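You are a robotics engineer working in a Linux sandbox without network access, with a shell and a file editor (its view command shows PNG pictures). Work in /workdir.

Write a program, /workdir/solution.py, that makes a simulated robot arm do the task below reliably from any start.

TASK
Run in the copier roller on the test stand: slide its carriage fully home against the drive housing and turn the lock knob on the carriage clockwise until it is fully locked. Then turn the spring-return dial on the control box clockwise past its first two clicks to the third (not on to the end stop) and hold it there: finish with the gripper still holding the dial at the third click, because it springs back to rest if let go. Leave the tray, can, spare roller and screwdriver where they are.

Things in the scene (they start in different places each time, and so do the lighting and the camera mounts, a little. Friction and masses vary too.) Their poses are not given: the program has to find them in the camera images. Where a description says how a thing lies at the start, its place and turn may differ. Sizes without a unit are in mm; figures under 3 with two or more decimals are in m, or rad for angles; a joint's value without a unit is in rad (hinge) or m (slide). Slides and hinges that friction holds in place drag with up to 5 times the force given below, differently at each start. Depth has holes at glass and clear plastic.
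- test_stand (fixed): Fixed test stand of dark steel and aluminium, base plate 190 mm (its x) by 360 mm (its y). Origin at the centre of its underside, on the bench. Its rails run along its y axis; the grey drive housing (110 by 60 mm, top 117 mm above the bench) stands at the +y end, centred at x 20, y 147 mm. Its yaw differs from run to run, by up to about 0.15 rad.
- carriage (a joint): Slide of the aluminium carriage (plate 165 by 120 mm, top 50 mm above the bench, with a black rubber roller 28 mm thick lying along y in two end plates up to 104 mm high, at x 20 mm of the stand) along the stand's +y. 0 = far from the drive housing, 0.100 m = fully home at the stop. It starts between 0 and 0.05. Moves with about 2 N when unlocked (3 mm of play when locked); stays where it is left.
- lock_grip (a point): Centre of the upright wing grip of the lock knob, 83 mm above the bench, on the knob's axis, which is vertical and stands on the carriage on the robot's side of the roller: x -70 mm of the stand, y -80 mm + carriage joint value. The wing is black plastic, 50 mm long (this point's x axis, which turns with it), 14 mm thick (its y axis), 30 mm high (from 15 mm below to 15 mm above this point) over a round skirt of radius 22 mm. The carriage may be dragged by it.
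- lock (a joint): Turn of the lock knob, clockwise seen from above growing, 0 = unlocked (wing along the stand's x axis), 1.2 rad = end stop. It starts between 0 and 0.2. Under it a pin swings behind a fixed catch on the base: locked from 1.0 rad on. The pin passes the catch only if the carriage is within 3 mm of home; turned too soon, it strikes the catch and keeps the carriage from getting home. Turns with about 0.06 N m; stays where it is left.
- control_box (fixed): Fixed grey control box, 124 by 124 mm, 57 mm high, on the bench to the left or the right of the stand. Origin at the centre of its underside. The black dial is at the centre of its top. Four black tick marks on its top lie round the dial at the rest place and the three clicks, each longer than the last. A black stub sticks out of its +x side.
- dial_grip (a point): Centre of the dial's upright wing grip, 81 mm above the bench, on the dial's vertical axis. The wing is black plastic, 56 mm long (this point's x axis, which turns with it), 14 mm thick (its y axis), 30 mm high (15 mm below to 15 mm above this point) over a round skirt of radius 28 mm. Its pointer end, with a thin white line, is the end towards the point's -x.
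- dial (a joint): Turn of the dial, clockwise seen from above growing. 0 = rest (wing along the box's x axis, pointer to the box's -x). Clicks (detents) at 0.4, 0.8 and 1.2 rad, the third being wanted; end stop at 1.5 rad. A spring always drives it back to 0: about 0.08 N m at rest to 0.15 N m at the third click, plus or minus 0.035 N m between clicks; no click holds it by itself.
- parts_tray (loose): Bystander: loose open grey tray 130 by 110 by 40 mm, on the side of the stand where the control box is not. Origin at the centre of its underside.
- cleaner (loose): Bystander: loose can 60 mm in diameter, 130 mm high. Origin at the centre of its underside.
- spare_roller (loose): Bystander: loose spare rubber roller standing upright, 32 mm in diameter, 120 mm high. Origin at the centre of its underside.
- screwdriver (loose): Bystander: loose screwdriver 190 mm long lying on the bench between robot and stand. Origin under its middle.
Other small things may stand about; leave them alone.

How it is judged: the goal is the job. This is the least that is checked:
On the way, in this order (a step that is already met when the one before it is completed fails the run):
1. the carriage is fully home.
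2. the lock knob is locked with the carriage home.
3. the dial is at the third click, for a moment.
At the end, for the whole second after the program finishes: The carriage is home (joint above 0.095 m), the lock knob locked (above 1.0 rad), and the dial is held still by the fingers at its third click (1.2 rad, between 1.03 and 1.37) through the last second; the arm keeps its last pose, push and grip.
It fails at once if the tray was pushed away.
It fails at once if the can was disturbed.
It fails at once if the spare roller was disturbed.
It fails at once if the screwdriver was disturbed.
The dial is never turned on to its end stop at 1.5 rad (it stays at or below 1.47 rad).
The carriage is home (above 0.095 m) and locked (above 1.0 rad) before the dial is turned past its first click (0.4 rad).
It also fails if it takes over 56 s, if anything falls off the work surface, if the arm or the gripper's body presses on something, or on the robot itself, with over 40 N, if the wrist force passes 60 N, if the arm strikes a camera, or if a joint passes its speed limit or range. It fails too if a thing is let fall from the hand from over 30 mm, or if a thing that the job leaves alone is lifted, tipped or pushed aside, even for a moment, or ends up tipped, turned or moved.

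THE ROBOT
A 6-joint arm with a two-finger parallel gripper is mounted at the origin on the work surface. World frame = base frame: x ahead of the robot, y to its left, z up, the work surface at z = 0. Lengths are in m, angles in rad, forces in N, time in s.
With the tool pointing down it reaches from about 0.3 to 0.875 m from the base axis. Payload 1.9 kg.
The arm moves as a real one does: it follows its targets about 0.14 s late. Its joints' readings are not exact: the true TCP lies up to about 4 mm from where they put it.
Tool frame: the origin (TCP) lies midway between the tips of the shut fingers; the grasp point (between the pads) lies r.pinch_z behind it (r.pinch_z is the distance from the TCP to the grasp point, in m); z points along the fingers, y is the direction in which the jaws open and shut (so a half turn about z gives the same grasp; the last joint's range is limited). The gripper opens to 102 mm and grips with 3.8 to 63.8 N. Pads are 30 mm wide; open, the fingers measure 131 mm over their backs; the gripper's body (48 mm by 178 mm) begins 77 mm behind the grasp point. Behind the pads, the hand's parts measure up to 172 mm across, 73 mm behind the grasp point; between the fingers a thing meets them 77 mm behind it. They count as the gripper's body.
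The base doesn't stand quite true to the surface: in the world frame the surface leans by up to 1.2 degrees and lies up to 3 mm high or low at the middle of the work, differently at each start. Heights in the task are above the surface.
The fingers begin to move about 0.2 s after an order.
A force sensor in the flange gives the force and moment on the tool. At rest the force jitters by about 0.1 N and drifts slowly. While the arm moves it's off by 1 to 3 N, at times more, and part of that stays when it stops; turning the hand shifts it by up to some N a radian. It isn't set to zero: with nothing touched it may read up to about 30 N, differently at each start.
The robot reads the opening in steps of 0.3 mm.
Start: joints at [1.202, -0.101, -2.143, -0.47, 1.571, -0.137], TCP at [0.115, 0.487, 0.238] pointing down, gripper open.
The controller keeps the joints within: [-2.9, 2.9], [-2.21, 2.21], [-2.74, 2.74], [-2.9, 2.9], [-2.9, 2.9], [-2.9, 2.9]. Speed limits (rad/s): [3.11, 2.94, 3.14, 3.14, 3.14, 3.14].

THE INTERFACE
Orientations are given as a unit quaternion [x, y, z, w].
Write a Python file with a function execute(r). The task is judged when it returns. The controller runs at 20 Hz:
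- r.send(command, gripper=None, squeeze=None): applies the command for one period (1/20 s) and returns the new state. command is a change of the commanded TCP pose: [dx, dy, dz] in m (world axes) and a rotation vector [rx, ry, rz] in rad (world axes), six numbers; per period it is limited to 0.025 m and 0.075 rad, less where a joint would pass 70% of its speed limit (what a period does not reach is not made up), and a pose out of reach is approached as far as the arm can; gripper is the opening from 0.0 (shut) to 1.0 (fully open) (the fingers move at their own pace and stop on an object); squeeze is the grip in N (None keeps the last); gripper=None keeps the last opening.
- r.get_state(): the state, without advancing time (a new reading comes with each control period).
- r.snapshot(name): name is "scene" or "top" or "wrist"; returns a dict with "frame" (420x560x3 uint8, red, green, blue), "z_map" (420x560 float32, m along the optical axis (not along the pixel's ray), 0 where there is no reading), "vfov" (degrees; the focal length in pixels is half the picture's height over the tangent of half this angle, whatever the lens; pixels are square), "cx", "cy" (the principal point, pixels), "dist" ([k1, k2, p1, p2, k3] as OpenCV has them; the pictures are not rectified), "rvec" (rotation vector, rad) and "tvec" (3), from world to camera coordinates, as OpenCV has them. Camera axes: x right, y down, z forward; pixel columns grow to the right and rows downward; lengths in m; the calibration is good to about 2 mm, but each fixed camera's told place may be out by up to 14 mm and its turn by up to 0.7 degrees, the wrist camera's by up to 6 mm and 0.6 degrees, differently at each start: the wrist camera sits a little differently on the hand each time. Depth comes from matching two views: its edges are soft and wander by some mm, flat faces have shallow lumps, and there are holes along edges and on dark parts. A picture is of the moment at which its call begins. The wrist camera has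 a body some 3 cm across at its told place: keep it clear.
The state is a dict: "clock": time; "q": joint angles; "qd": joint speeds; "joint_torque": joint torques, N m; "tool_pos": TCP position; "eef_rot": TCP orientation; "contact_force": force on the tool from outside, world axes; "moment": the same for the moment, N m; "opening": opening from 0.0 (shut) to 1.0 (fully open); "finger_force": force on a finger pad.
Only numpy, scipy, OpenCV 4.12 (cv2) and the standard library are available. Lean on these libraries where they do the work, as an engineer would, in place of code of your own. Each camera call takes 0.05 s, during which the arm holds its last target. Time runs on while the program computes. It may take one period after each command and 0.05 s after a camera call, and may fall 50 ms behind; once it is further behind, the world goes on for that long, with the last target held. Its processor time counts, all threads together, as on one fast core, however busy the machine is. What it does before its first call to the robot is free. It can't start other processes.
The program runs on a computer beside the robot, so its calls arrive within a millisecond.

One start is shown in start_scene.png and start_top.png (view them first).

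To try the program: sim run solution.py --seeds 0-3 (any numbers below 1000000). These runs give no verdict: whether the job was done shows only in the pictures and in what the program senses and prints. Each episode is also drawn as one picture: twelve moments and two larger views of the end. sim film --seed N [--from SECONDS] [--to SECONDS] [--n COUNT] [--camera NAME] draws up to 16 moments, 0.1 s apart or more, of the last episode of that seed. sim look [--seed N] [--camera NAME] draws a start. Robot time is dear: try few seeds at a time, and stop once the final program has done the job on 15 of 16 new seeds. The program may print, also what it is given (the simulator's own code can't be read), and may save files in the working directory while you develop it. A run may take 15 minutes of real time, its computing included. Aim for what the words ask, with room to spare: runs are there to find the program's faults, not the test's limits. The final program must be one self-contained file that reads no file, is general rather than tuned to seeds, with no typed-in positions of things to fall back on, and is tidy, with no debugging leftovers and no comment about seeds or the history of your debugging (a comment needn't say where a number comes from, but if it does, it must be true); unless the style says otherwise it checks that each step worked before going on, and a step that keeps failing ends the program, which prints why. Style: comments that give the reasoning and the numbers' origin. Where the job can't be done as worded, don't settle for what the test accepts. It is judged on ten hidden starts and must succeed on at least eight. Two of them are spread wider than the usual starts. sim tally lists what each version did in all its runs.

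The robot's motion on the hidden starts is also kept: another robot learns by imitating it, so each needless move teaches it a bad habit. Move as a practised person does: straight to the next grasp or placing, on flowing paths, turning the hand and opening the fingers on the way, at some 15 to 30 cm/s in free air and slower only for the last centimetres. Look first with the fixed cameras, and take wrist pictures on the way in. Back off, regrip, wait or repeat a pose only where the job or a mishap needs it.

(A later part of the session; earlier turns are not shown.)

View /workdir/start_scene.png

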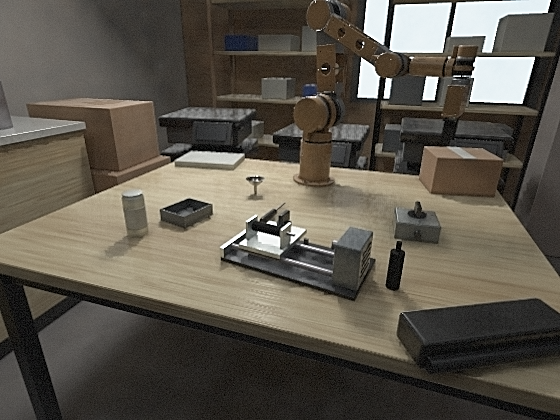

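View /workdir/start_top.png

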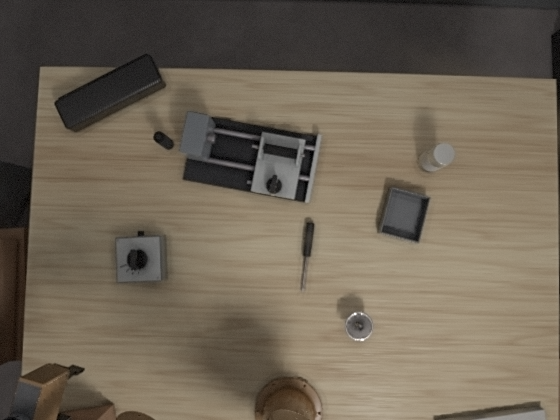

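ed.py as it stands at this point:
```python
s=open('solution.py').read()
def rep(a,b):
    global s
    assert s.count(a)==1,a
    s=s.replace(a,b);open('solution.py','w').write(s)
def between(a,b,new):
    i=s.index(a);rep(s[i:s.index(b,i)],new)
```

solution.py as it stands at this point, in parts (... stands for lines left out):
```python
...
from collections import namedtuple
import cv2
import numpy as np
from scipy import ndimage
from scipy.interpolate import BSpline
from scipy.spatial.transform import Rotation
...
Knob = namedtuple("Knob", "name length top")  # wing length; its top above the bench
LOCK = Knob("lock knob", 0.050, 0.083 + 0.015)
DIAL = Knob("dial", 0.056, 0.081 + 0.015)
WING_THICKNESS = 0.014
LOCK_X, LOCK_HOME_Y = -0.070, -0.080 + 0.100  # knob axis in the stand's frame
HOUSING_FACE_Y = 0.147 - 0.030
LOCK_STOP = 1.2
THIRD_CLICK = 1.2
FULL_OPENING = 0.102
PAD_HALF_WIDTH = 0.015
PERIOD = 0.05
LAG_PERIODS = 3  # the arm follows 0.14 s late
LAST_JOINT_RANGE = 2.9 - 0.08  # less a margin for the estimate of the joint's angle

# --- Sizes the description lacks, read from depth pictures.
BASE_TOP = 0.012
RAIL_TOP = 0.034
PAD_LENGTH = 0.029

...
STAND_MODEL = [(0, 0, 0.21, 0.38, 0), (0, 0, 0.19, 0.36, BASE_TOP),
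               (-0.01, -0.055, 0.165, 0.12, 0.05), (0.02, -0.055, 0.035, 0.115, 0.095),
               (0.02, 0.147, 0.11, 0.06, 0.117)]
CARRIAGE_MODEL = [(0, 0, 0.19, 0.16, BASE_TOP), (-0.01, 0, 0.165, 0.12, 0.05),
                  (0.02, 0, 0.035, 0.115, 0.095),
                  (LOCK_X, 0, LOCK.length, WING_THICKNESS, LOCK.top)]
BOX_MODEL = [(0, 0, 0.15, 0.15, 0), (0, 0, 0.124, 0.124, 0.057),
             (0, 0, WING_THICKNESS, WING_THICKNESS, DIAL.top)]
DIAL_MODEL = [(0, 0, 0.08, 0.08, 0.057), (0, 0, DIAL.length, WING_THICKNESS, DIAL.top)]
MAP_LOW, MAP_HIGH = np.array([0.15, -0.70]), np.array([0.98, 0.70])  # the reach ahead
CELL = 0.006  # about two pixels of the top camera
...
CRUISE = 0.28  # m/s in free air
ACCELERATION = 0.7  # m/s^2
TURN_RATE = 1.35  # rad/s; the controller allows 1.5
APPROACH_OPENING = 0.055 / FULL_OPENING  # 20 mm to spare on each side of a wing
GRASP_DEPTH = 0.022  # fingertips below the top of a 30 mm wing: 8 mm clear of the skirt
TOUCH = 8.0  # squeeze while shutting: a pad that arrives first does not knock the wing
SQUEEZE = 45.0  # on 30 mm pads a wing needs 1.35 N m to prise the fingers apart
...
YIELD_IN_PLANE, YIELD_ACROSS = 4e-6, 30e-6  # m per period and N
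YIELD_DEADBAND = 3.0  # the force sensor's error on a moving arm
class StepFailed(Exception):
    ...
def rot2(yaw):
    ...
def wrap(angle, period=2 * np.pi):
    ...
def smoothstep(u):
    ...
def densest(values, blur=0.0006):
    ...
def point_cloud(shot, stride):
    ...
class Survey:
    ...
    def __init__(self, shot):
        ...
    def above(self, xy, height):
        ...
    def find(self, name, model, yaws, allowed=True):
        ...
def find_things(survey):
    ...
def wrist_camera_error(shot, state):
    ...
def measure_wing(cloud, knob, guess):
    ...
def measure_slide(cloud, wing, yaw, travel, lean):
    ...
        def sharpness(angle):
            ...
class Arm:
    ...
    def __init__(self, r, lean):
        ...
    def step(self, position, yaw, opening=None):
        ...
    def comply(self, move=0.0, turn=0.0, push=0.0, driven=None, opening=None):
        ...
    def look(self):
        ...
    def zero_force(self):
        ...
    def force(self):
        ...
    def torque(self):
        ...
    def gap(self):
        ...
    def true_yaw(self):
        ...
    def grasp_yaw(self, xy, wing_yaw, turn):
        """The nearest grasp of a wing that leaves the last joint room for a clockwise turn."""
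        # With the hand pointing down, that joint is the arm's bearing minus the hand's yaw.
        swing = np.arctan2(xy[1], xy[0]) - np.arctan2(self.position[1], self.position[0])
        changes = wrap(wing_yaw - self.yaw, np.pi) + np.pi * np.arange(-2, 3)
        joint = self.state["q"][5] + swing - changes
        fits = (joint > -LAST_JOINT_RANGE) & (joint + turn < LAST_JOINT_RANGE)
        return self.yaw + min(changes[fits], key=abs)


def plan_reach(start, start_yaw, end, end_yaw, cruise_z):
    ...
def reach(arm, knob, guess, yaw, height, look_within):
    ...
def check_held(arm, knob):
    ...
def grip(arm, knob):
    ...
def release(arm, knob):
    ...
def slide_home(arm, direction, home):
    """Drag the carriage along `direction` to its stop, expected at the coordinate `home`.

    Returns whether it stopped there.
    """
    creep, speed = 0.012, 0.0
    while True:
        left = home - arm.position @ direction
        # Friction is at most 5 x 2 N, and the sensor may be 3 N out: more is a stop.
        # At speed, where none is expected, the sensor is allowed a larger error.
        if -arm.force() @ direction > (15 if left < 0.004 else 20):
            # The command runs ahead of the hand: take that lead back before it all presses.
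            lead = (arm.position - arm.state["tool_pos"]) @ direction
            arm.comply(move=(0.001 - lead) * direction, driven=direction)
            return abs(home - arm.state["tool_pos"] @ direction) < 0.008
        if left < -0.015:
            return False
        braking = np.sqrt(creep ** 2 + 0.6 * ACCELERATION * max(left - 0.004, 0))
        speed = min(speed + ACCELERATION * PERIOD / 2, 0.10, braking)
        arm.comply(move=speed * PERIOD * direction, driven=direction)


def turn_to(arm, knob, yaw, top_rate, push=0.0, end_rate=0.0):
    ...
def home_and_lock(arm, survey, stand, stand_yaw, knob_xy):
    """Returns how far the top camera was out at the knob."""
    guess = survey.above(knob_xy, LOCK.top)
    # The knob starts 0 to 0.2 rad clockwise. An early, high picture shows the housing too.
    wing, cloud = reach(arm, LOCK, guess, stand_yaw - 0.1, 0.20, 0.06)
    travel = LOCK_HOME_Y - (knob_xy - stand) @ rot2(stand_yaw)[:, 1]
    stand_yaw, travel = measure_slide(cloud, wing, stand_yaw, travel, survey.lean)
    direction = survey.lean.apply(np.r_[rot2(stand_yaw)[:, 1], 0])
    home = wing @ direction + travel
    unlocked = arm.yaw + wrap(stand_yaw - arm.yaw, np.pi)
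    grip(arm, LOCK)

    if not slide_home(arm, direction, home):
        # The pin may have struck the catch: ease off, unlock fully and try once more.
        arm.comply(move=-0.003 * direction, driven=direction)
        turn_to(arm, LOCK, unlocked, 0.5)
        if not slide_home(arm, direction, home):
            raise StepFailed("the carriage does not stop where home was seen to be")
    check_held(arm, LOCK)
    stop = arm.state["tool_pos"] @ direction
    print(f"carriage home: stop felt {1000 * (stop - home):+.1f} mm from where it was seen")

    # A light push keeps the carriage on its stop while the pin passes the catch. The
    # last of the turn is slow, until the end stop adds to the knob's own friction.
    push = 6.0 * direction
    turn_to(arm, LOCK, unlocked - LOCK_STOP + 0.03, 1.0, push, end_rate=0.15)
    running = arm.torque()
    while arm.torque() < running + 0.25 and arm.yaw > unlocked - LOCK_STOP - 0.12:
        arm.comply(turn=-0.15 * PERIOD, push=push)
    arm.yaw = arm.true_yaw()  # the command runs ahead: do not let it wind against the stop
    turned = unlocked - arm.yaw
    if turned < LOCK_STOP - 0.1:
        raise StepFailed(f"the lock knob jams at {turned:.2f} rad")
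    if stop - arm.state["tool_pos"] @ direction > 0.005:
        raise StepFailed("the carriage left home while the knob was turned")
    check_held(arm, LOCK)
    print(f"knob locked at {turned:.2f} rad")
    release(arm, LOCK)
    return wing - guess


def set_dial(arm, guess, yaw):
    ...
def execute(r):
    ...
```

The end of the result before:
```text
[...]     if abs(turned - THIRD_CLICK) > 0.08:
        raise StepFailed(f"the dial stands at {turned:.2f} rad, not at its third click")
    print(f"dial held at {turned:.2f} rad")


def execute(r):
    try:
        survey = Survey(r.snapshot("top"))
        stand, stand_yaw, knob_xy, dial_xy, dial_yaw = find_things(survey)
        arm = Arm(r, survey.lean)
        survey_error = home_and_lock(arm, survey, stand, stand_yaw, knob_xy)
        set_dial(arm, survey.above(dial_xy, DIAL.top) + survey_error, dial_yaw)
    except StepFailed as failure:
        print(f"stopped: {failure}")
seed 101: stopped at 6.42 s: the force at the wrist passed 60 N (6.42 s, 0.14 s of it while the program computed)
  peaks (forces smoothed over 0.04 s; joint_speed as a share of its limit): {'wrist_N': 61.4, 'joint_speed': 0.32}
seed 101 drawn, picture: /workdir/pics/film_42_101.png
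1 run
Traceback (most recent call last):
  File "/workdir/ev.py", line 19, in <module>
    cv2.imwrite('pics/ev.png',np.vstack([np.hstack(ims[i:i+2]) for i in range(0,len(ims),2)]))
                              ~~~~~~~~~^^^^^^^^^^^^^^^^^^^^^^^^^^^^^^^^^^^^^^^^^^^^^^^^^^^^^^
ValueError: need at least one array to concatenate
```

```bash
cd /workdir; python3 - <<'E'
import pickle,glob,numpy as np
from scipy.spatial.transform import Rotation as R
def y(s): x=R.from_quat(s['eef_rot']).apply([1,0,0]);return np.arctan2(x[1],x[0])
o=[]
for f in glob.glob('data/r_*'):
    log,sh=pickle.load(open(f,'rb'))
    a=[s for n,c,s in log if n=='slide_home'][-1];b=[s for n,c,s in log if n=='release'][-1]
    o.append(round(float(1.205-(y(a)-y(b))),2))
print(sorted(o))
E
```

```text
[-0.0, 0.01, 0.02, 0.03, 0.04, 0.04, 0.05, 0.11, 0.13, 0.13, 0.15, 0.16, 0.16, 0.17]
```

```bash
cd /workdir; python3 - <<'E'
from ed import *
rep('''    grip(arm, LOCK)

''','''    grip(arm, LOCK)

    # The pin was seen to clear the catch at up to 0.17 rad. Beyond that the knob is
    # eased back first, since striking the catch at speed could overload the wrist.
    if unlocked - arm.yaw > 0.17:
        turn_to(arm, LOCK, unlocked - 0.15, 0.5)
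''')
rep("PERIOD / 2, 0.10, braking","PERIOD / 2, 0.08, braking")
E
cat solution.py tail.py > dbg.py
sim run dbg.py --seeds 300-301 > a.log; [ $(grep -c "dial held" a.log) = 2 ] && sim run dbg.py --seeds 302-307 >> a.log; grep -v -e drawn -e data/ -e printed a.log | sed 's/peaks.*limit)//'; python3 ev.py a.log
```

View /workdir/pics/ev.png

```text
seed 300: ran (17.77 s, 0.12 s of it while the program computed)
  : {'wrist_N': 30.29, 'joint_speed': 0.44}
    carriage home: stop felt +1.9 mm from where it was seen
    knob locked at 1.21 rad
    dial held at 1.20 rad
seed 301: ran (17.93 s, 0.13 s of it while the program computed)
  : {'wrist_N': 24.09, 'joint_speed': 0.32}
    carriage home: stop felt -0.3 mm from where it was seen
    knob locked at 1.21 rad
    dial held at 1.20 rad
2 run
seed 302: ran (17.04 s, 0.14 s of it while the program computed)
  : {'wrist_N': 29.35, 'joint_speed': 0.32}
    carriage home: stop felt +0.4 mm from where it was seen
    knob locked at 1.20 rad
    dial held at 1.20 rad
seed 303: ran (17.74 s, 0.14 s of it while the program computed)
  : {'wrist_N': 18.69, 'joint_speed': 0.54}
    carriage home: stop felt +0.0 mm from where it was seen
    knob locked at 1.20 rad
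    dial held at 1.20 rad
seed 304: ran (17.18 s, 0.13 s of it while the program computed)
  : {'wrist_N': 25.23, 'joint_speed': 0.32}
    carriage home: stop felt +1.0 mm from where it was seen
    knob locked at 1.21 rad
    dial held at 1.20 rad
seed 305: ran (17.35 s, 0.15 s of it while the program computed)
  : {'wrist_N': 32.71, 'joint_speed': 0.41}
    carriage home: stop felt -1.9 mm from where it was seen
    knob locked at 1.18 rad
    dial held at 1.20 rad
seed 306: ran (18.44 s, 0.14 s of it while the program computed)
  : {'wrist_N': 21.36, 'joint_speed': 0.4}
    carriage home: stop felt +1.3 mm from where it was seen
    knob locked at 1.20 rad
    dial held at 1.20 rad
seed 307: ran (17.24 s, 0.14 s of it while the program computed)
  : {'wrist_N': 26.9, 'joint_speed': 0.43}
    carriage home: stop felt +0.4 mm from where it was seen
    knob locked at 1.22 rad
    dial held at 1.20 rad
6 run
300 dial(box edges) 1.200 tips over box 18.5 looks 2 Fmax [-20.25 -12.78  21.35] in slide_home t=6.1 Mmax 1.61 q6 -0.45 1.54 gap 14.0 enddrift 0.0007
301 dial(box edges) 1.206 tips over box 18.4 looks 2 Fmax [ 15.99 -12.89 -11.96] in slide_home t=6.5 Mmax 0.66 q6 -0.71 1.06 gap 14.0 enddrift 0.0014
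302 dial(box edges) 1.192 tips over box 18.5 looks 2 Fmax [-19.39 -18.35  19.01] in slide_home t=5.9 Mmax 1.19 q6 -0.17 1.91 gap 14.0 enddrift 0.0003
303 dial(box edges) 1.202 tips over box 18.2 looks 2 Fmax [-21.6   -9.09   9.61] in turn_to t=7.5 Mmax 1.55 q6 -0.91 1.03 gap 14.0 enddrift 0.0001
304 dial(box edges) 1.196 tips over box 18.2 looks 2 Fmax [-13.35  -8.79  17.36] in turn_to t=6.1 Mmax 1.13 q6 -0.17 2.33 gap 14.0 enddrift 0.0004
305 dial(box edges) 1.210 tips over box 18.2 looks 2 Fmax [-21.65  -8.36  20.4 ] in turn_to t=5.7 Mmax 1.33 q6 -2.90 0.37 gap 14.0 enddrift 0.0003
306 dial(box edges) 1.200 tips over box 18.5 looks 2 Fmax [-12.85 -20.53   9.07] in slide_home t=7.0 Mmax 0.67 q6 -0.33 1.33 gap 14.0 enddrift 0.0004
307 dial(box edges) 1.197 tips over box 18.5 looks 2 Fmax [ 23.84  -9.86 -15.08] in turn_to t=6.1 Mmax 0.69 q6 -0.76 0.64 gap 14.0 enddrift 0.0004
```

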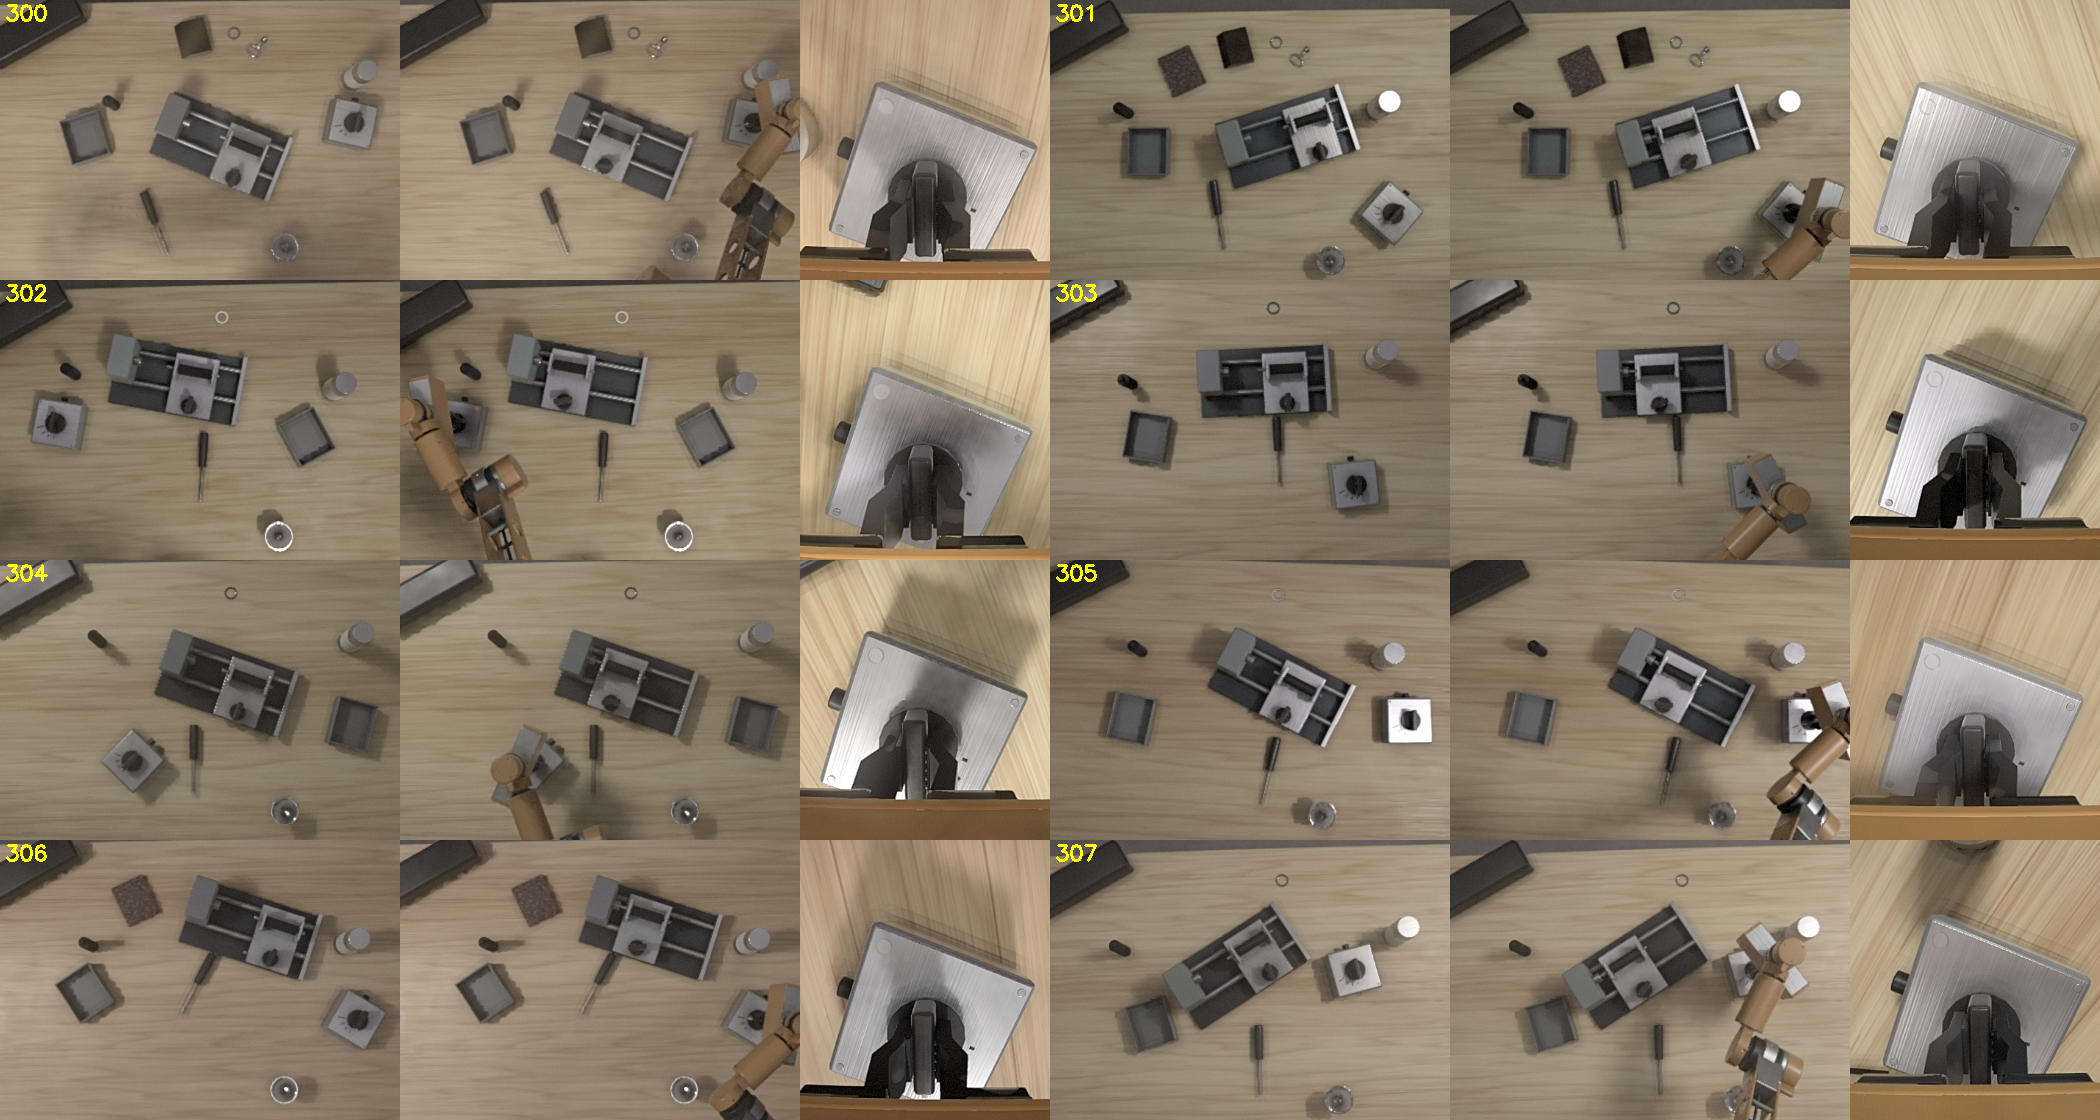

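```bash
cd /workdir; python3 - <<'E'
from ed import *
rep("2.9 - 0.08  # less a margin for the estimate of the joint's angle","2.9 - 0.25  # less a margin for the top camera's error in a wing's yaw")
rep('''        """The nearest grasp of a wing that leaves the last joint room for a clockwise turn."""
''','''        """Yaw for grasping a wing that leaves the last joint room for a clockwise turn.

        The grasp nearest that joint's zero is preferred: it has the wrist camera on the
        far side of the hand, from where it sees the rails as well as the lock knob.
        """
''')
rep("min(changes[fits], key=abs)","changes[fits][np.argmin(abs(joint[fits]))]")
E
cat solution.py tail.py > dbg.py
sim run dbg.py --seeds 305 > c.log; head -6 c.log; python3 ev.py c.log; grep -q "dial held" c.log && sim run dbg.py --seeds 400-407 > a.log; grep -v -e drawn -e data/ -e printed a.log | sed 's/peaks.*limit)//'; python3 ev.py a.log
```

View /workdir/pics/ev.png

```text
seed 305: ran (17.4 s, 0.15 s of it while the program computed)
  peaks (forces smoothed over 0.04 s; joint_speed as a share of its limit): {'wrist_N': 25.6, 'joint_speed': 0.54}
  printed:
    carriage home: stop felt -0.1 mm from where it was seen
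    knob locked at 1.21 rad
    dial held at 1.20 rad
305 dial(box edges) 1.207 tips over box 17.8 looks 2 Fmax [-17.81 -12.89  16.4 ] in turn_to t=5.8 Mmax 1.46 q6 -0.83 1.49 gap 14.0 enddrift 0.0004
seed 400: ran (16.63 s, 0.13 s of it while the program computed)
  : {'wrist_N': 21.75, 'joint_speed': 0.34}
    carriage home: stop felt +0.2 mm from where it was seen
    knob locked at 1.20 rad
    dial held at 1.20 rad
seed 401: ran (17.87 s, 0.12 s of it while the program computed)
  : {'wrist_N': 20.35, 'joint_speed': 0.33}
    carriage home: stop felt -0.1 mm from where it was seen
    knob locked at 1.21 rad
    dial held at 1.19 rad
seed 402: ran (17.28 s, 0.13 s of it while the program computed)
  : {'wrist_N': 28.88, 'joint_speed': 0.42}
    carriage home: stop felt +0.8 mm from where it was seen
    knob locked at 1.21 rad
    dial held at 1.20 rad
seed 403: ran (17.14 s, 0.09 s of it while the program computed)
  : {'wrist_N': 24.44, 'joint_speed': 0.32}
    carriage home: stop felt +1.3 mm from where it was seen
    knob locked at 1.21 rad
    dial held at 1.19 rad
seed 404: ran (17.71 s, 0.16 s of it while the program computed)
  : {'wrist_N': 26.33, 'joint_speed': 0.32}
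    carriage home: stop felt +0.5 mm from where it was seen
    knob locked at 1.21 rad
    dial held at 1.20 rad
seed 405: ran (17.75 s, 0.15 s of it while the program computed)
  : {'wrist_N': 23.05, 'joint_speed': 0.32}
    carriage home: stop felt +0.5 mm from where it was seen
    knob locked at 1.20 rad
    dial held at 1.20 rad
seed 406: ran (17.64 s, 0.14 s of it while the program computed)
  : {'wrist_N': 28.02, 'joint_speed': 0.32}
    carriage home: stop felt +0.8 mm from where it was seen
    knob locked at 1.21 rad
    dial held at 1.20 rad
seed 407: ran (17.94 s, 0.19 s of it while the program computed)
  : {'wrist_N': 26.02, 'joint_speed': 0.32}
    carriage home: stop felt -0.5 mm from where it was seen
    knob locked at 1.21 rad
    dial held at 1.20 rad
8 run
400 dial(box edges) 1.200 tips over box 18.0 looks 2 Fmax [-18.84 -13.18  12.8 ] in turn_to t=6.8 Mmax 0.89 q6 -0.29 1.53 gap 14.0 enddrift 0.0004
401 dial(box edges) 1.199 tips over box 18.3 looks 2 Fmax [  0.37 -20.65   8.79] in slide_home t=6.2 Mmax 1.09 q6 -0.18 1.35 gap 14.0 enddrift 0.0003
402 dial(box edges) 1.196 tips over box 18.4 looks 2 Fmax [ 21.24 -10.75 -16.04] in turn_to t=5.9 Mmax 0.97 q6 -0.65 0.91 gap 14.0 enddrift 0.0004
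403 dial(box edges) 1.186 tips over box 18.0 looks 2 Fmax [ 25.2   -6.96 -10.96] in turn_to t=6.0 Mmax 1.03 q6 -0.42 1.24 gap 14.0 enddrift 0.0003
404 dial(box edges) 1.183 tips over box 17.6 looks 2 Fmax [-18.41  -6.93  17.48] in slide_home t=6.0 Mmax 1.42 q6 -0.16 1.70 gap 14.0 enddrift 0.0004
405 dial(box edges) 1.223 tips over box 18.6 looks 2 Fmax [ 18.31 -16.   -12.06] in turn_to t=6.5 Mmax 2.26 q6 -0.53 1.70 gap 14.0 enddrift 0.0008
406 dial(box edges) 1.196 tips over box 18.2 looks 2 Fmax [ 24.03 -13.18 -15.46] in slide_home t=6.2 Mmax 1.41 q6 -0.54 1.20 gap 14.0 enddrift 0.0005
407 dial(box edges) 1.210 tips over box 17.9 looks 2 Fmax [-18.73  -0.55  18.36] in turn_to t=7.4 Mmax 1.06 q6 -0.21 1.34 gap 14.0 enddrift 0.0004
```

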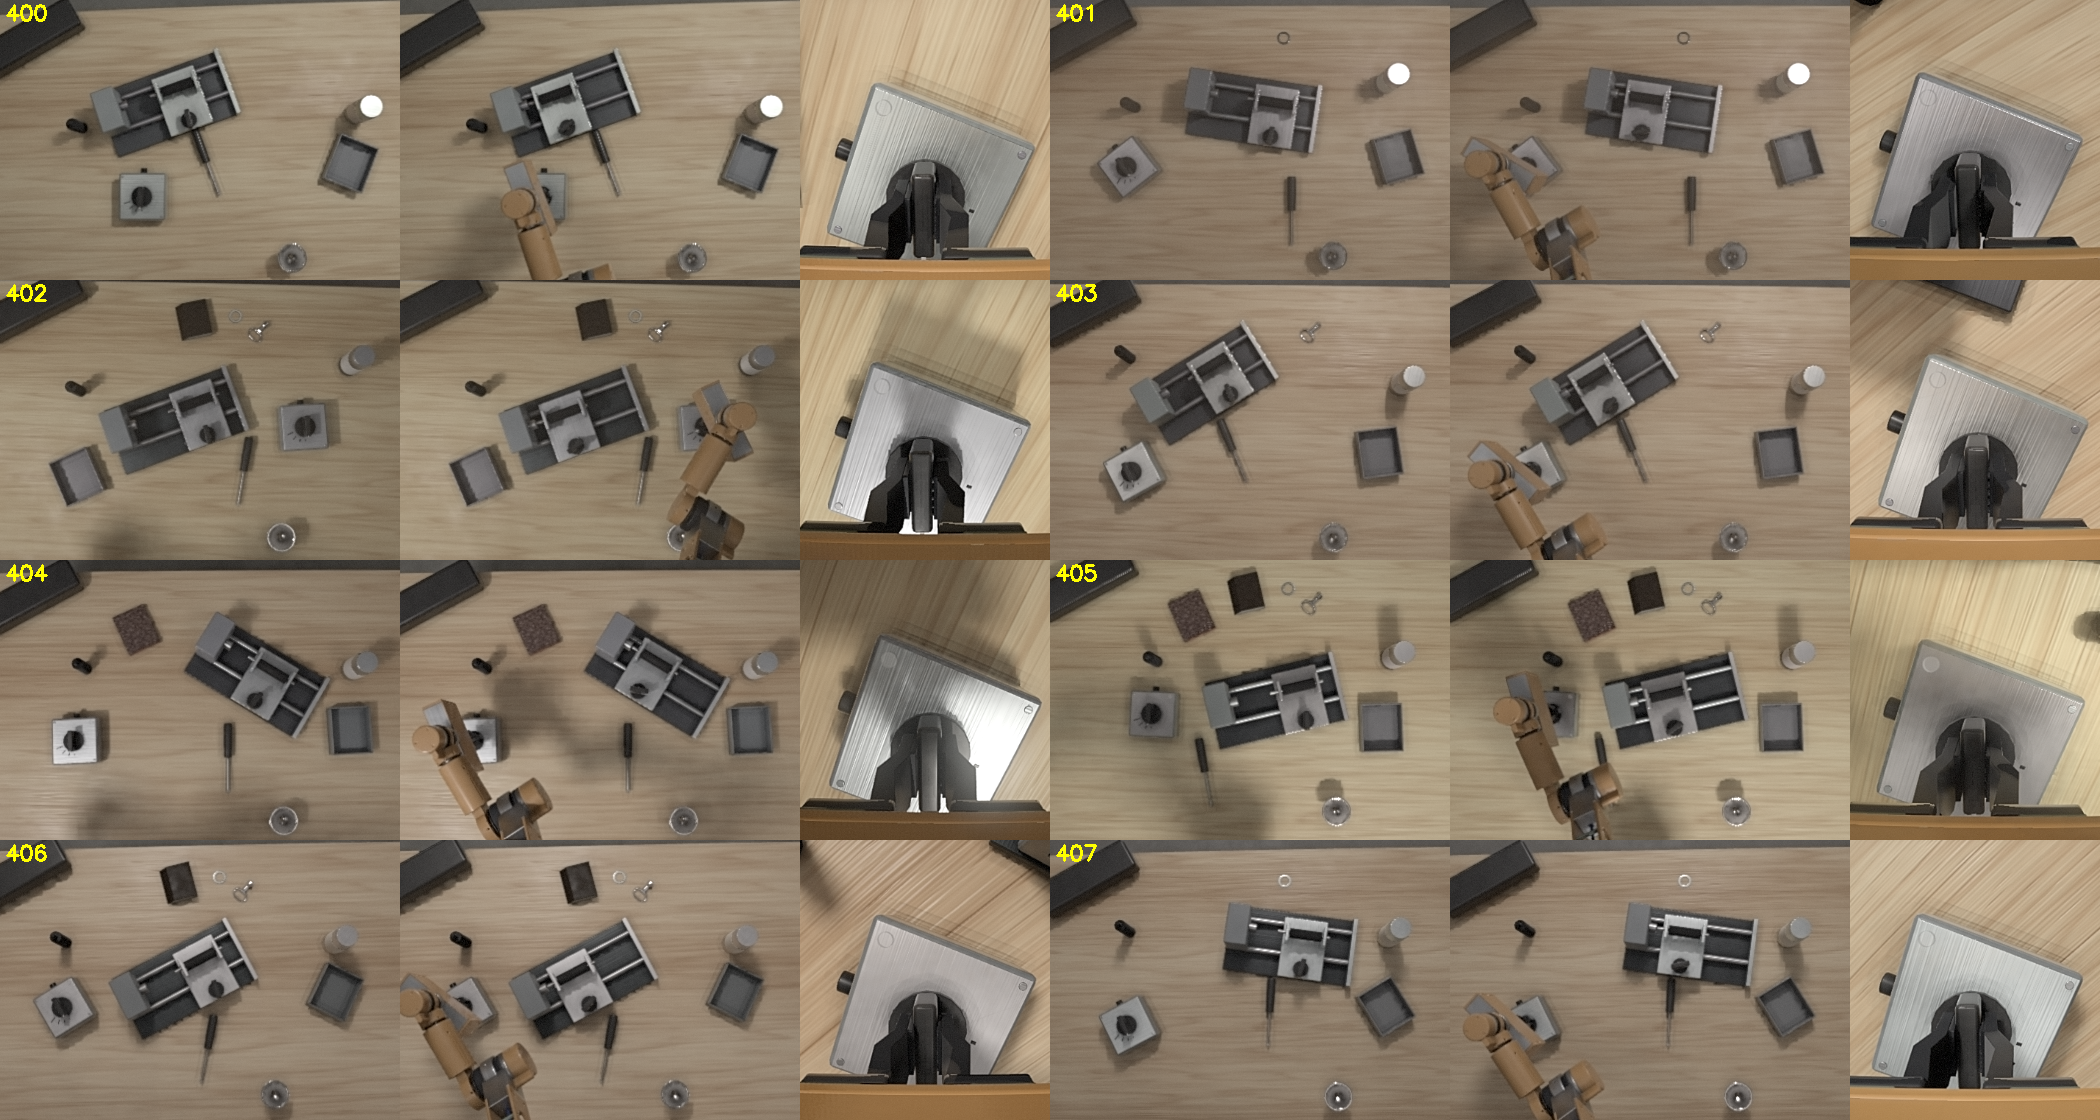

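```bash
cd /workdir; sim run solution.py --seeds 408-415 > d.log; grep -v -e drawn -e printed d.log | sed 's/peaks.*limit)//'; python3 - <<'E'
import re,cv2,numpy as np
I=[cv2.imread(f) for f in re.findall(r'/workdir/pics/\S+png',open('d.log').read())]
I=[cv2.resize(np.hstack([np.vstack([i[:225,:300],i[450:675,900:]]),i[675:]]),None,fx=.7,fy=.7,interpolation=3) for i in I]
cv2.imwrite('pics/fin.png',np.vstack([np.hstack(I[k:k+2]) for k in range(0,len(I),2)]))
E
sim tally | tail -20; grep -n -i -E "seed|pickle|open\(" solution.py; sed -n 1,72p solution.py
```

View /workdir/pics/fin.png

```text
seed 408: ran (17.18 s, 0.08 s of it while the program computed)
  : {'wrist_N': 27.11, 'joint_speed': 0.55}
    carriage home: stop felt -0.1 mm from where it was seen
    knob locked at 1.22 rad
    dial held at 1.20 rad
seed 409: ran (17.42 s, 0.12 s of it while the program computed)
  : {'wrist_N': 20.27, 'joint_speed': 0.54}
    carriage home: stop felt -0.5 mm from where it was seen
    knob locked at 1.20 rad
    dial held at 1.20 rad
seed 410: ran (15.93 s, 0.13 s of it while the program computed)
  : {'wrist_N': 20.77, 'joint_speed': 0.32}
    carriage home: stop felt +1.4 mm from where it was seen
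    knob locked at 1.21 rad
    dial held at 1.20 rad
seed 411: ran (16.88 s, 0.13 s of it while the program computed)
  : {'wrist_N': 26.18, 'joint_speed': 0.58}
    carriage home: stop felt -0.1 mm from where it was seen
    knob locked at 1.21 rad
    dial held at 1.20 rad
seed 412: ran (16.69 s, 0.09 s of it while the program computed)
  : {'wrist_N': 20.3, 'joint_speed': 0.57}
    carriage home: stop felt +0.1 mm from where it was seen
    knob locked at 1.21 rad
    dial held at 1.20 rad
seed 413: ran (16.55 s)
  : {'wrist_N': 28.64, 'joint_speed': 0.49}
    carriage home: stop felt -0.0 mm from where it was seen
    knob locked at 1.19 rad
    dial held at 1.20 rad
seed 414: ran (16.61 s, 0.06 s of it while the program computed)
  : {'wrist_N': 18.13, 'joint_speed': 0.32}
    carriage home: stop felt +0.8 mm from where it was seen
    knob locked at 1.21 rad
    dial held at 1.20 rad
seed 415: ran (16.59 s, 0.14 s of it while the program computed)
  : {'wrist_N': 29.49, 'joint_speed': 0.55}
    carriage home: stop felt +0.9 mm from where it was seen
    knob locked at 1.20 rad
    dial held at 1.20 rad
8 run
versions 1-3: 16 runs
version 4, dbg.py: 1 runs, on seeds 3; peak wrist force 22 N, highest fall 0 mm, largest shift of a thing to be left alone 0 mm
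version 5, dbg.py: 4 runs, on seeds 1,5,9,11; peak wrist force 50 N, highest fall 0 mm, largest shift of a thing to be left alone 0 mm
version 6, dbg.py: 1 runs, on seeds 5; peak wrist force 26 N, highest fall 0 mm, largest shift of a thing to be left alone 0 mm
version 7, stress.py: 1 runs, on seeds 5; peak wrist force 27 N, highest fall 0 mm, largest shift of a thing to be left alone 0 mm
version 8, stress.py: 1 runs, on seeds 4; peak wrist force 57 N, highest fall 0 mm, largest shift of a thing to be left alone 0 mm
version 9, stress.py: 1 runs, on seeds 4; peak wrist force 49 N, highest fall 0 mm, largest shift of a thing to be left alone 0 mm
version 10, dbg.py: 8 runs, on seeds 100-107; peak wrist force 36 N, highest fall 0 mm, largest shift of a thing to be left alone 0 mm
version 11, dbg.py: 8 runs, on seeds 200-207; peak wrist force 1 N, highest fall 0 mm, largest shift of a thing to be left alone 0 mm
version 12, stress.py: 1 runs, on seeds 101; peak wrist force 61 N, highest fall 0 mm, largest shift of a thing to be left alone 0 mm
version 13, dbg.py: 8 runs, on seeds 300-307; peak wrist force 33 N, highest fall 0 mm, largest shift of a thing to be left alone 0 mm
version 14, dbg.py: 9 runs, on seeds 305,400-407; peak wrist force 29 N, highest fall 0 mm, largest shift of a thing to be left alone 0 mm
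version 15, solution.py as it stands: 8 runs, on seeds 408-415; peak wrist force 30 N, highest fall 0 mm, largest shift of a thing to be left alone 0 mm
"""Run in the copier roller: carriage home, knob locked, dial held at its third click.

The top camera finds the stand and the control box to a centimetre or two. A wrist
picture taken on the way in then places each wing relative to the fingers. One grasp
of the lock knob both drags the carriage and locks it; a second one turns the dial.
While it holds a knob the hand yields to side forces, so that the rails and the
knobs' axes, not the estimates, decide its exact path.

Units: m, rad, N, s. Yaw is counter-clockwise seen from above, so clockwise lowers it.
"""
from collections import namedtuple

import cv2
import numpy as np
from scipy import ndimage
from scipy.interpolate import BSpline
from scipy.spatial.transform import Rotation

cv2.setNumThreads(1)  # the processor time of all threads is charged

# --- Sizes from the task description.
Knob = namedtuple("Knob", "name length top")  # wing length; its top above the bench
LOCK = Knob("lock knob", 0.050, 0.083 + 0.015)
DIAL = Knob("dial", 0.056, 0.081 + 0.015)
WING_THICKNESS = 0.014
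LOCK_X, LOCK_HOME_Y = -0.070, -0.080 + 0.100  # knob axis in the stand's frame
HOUSING_FACE_Y = 0.147 - 0.030
LOCK_STOP = 1.2
THIRD_CLICK = 1.2
FULL_OPENING = 0.102
PAD_HALF_WIDTH = 0.015
PERIOD = 0.05
LAG_PERIODS = 3  # the arm follows 0.14 s late
LAST_JOINT_RANGE = 2.9 - 0.25  # less a margin for the top camera's error in a wing's yaw

# --- Sizes the description lacks, read from depth pictures.
BASE_TOP = 0.012
RAIL_TOP = 0.034
PAD_LENGTH = 0.029

# --- Height models seen from above: (centre x, centre y, size x, size y, height), later
# blocks covering earlier ones. A rim of bare bench makes the outline count. The stand's
# model has the carriage in the middle of its starting range.
STAND_MODEL = [(0, 0, 0.21, 0.38, 0), (0, 0, 0.19, 0.36, BASE_TOP),
               (-0.01, -0.055, 0.165, 0.12, 0.05), (0.02, -0.055, 0.035, 0.115, 0.095),
               (0.02, 0.147, 0.11, 0.06, 0.117)]
CARRIAGE_MODEL = [(0, 0, 0.19, 0.16, BASE_TOP), (-0.01, 0, 0.165, 0.12, 0.05),
                  (0.02, 0, 0.035, 0.115, 0.095),
                  (LOCK_X, 0, LOCK.length, WING_THICKNESS, LOCK.top)]
BOX_MODEL = [(0, 0, 0.15, 0.15, 0), (0, 0, 0.124, 0.124, 0.057),
             (0, 0, WING_THICKNESS, WING_THICKNESS, DIAL.top)]
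DIAL_MODEL = [(0, 0, 0.08, 0.08, 0.057), (0, 0, DIAL.length, WING_THICKNESS, DIAL.top)]
MAP_LOW, MAP_HIGH = np.array([0.15, -0.70]), np.array([0.98, 0.70])  # the reach ahead
CELL = 0.006  # about two pixels of the top camera

# --- Chosen for the motion.
CRUISE = 0.28  # m/s in free air
ACCELERATION = 0.7  # m/s^2
TURN_RATE = 1.35  # rad/s; the controller allows 1.5
APPROACH_OPENING = 0.055 / FULL_OPENING  # 20 mm to spare on each side of a wing
GRASP_DEPTH = 0.022  # fingertips below the top of a 30 mm wing: 8 mm clear of the skirt
TOUCH = 8.0  # squeeze while shutting: a pad that arrives first does not knock the wing
SQUEEZE = 45.0  # on 30 mm pads a wing needs 1.35 N m to prise the fingers apart
# Holding a knob, the arm measures about 40 N/mm in its own plane and 4 N/mm across it.
# With three periods of lag, giving way stays calm if each period sheds under a fifth of
# the force.
YIELD_IN_PLANE, YIELD_ACROSS = 4e-6, 30e-6  # m per period and N
YIELD_DEADBAND = 3.0  # the force sensor's error on a moving arm


class StepFailed(Exception):
    """A step did not work and cannot be put right."""
```

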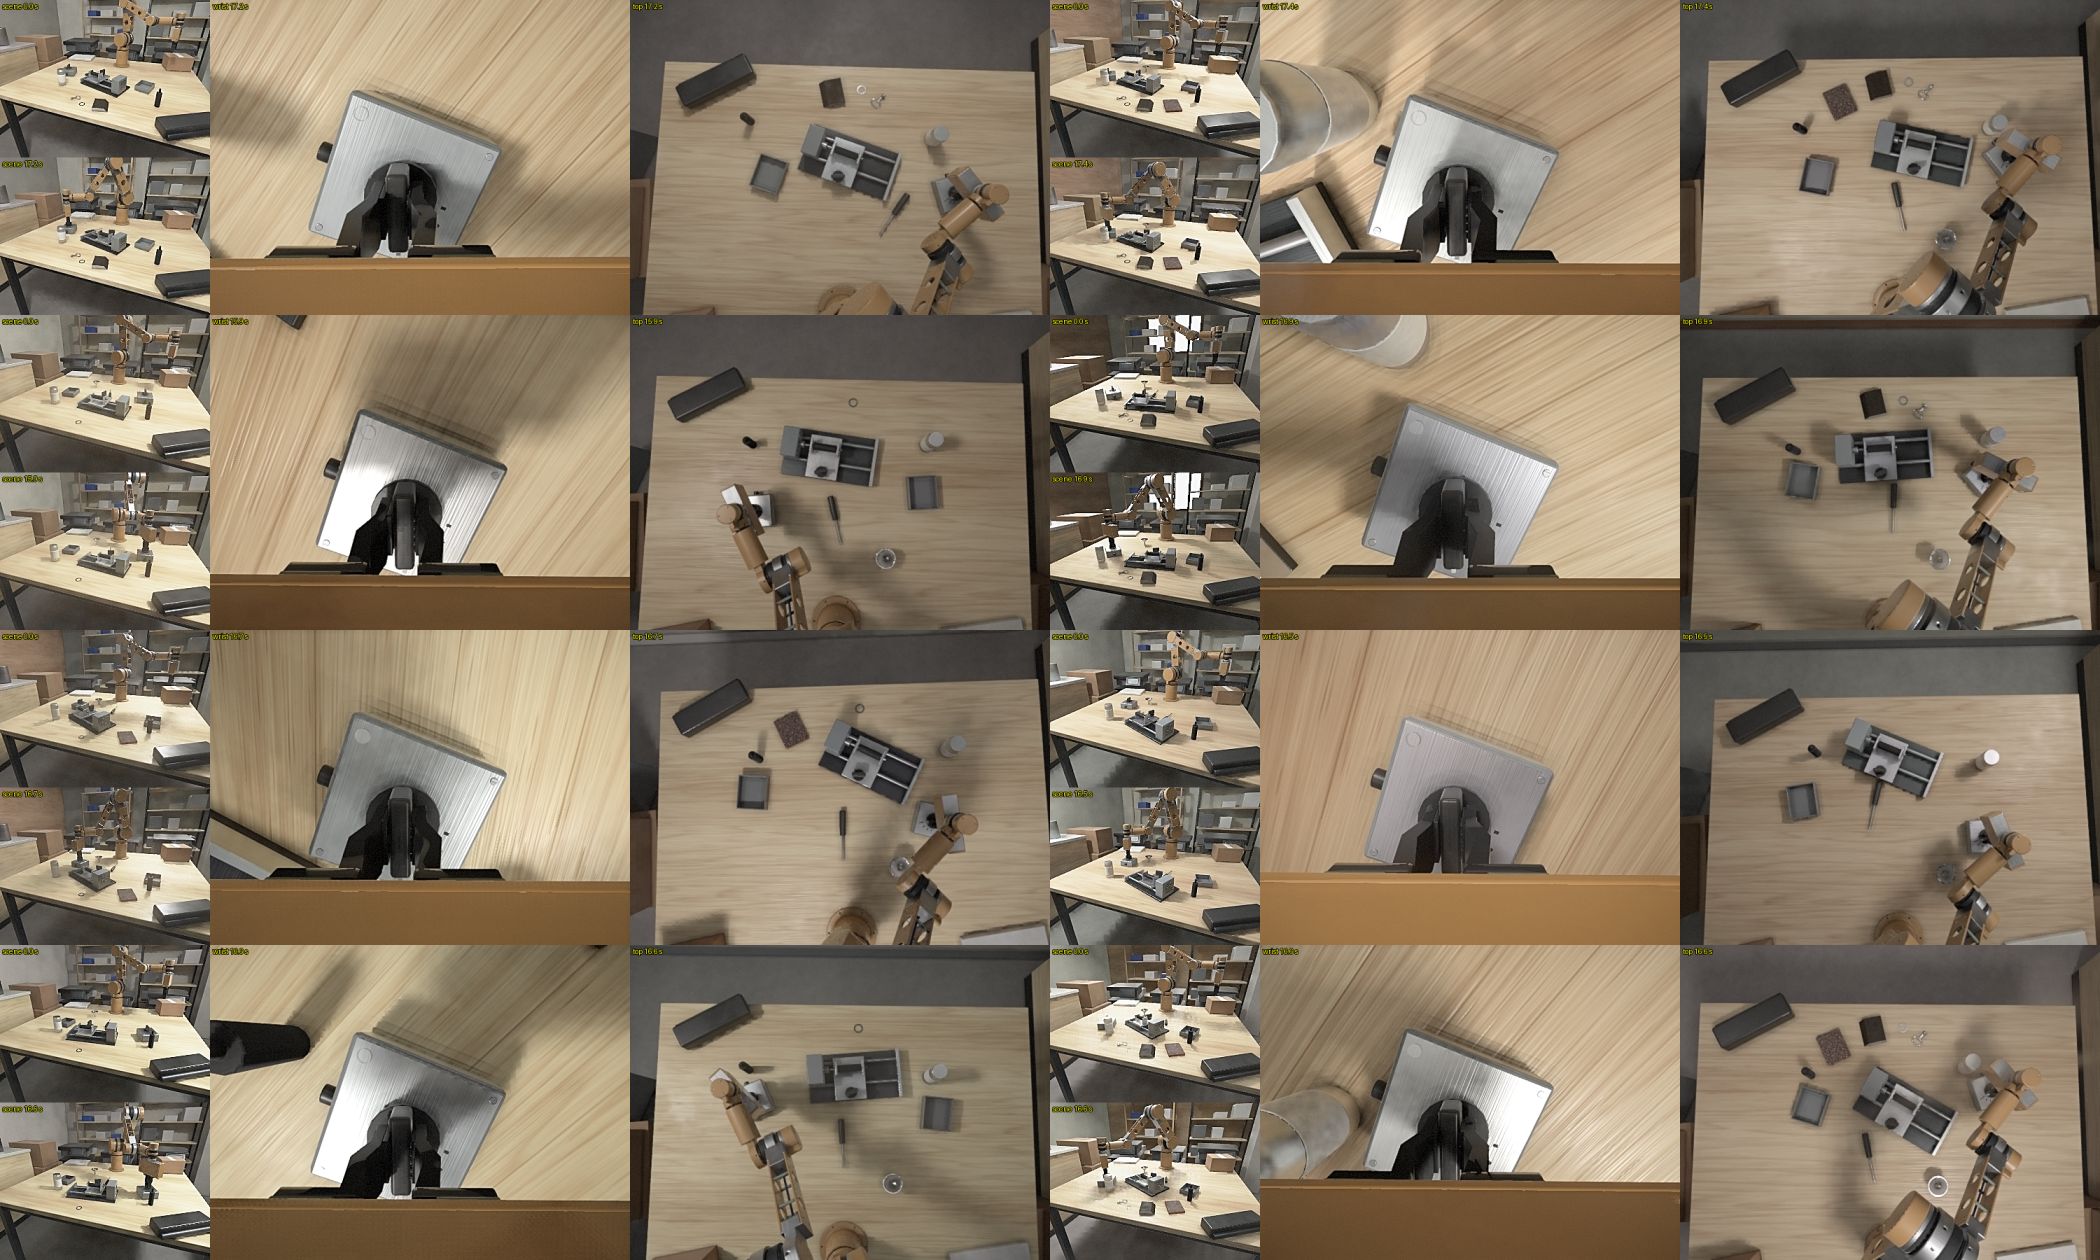

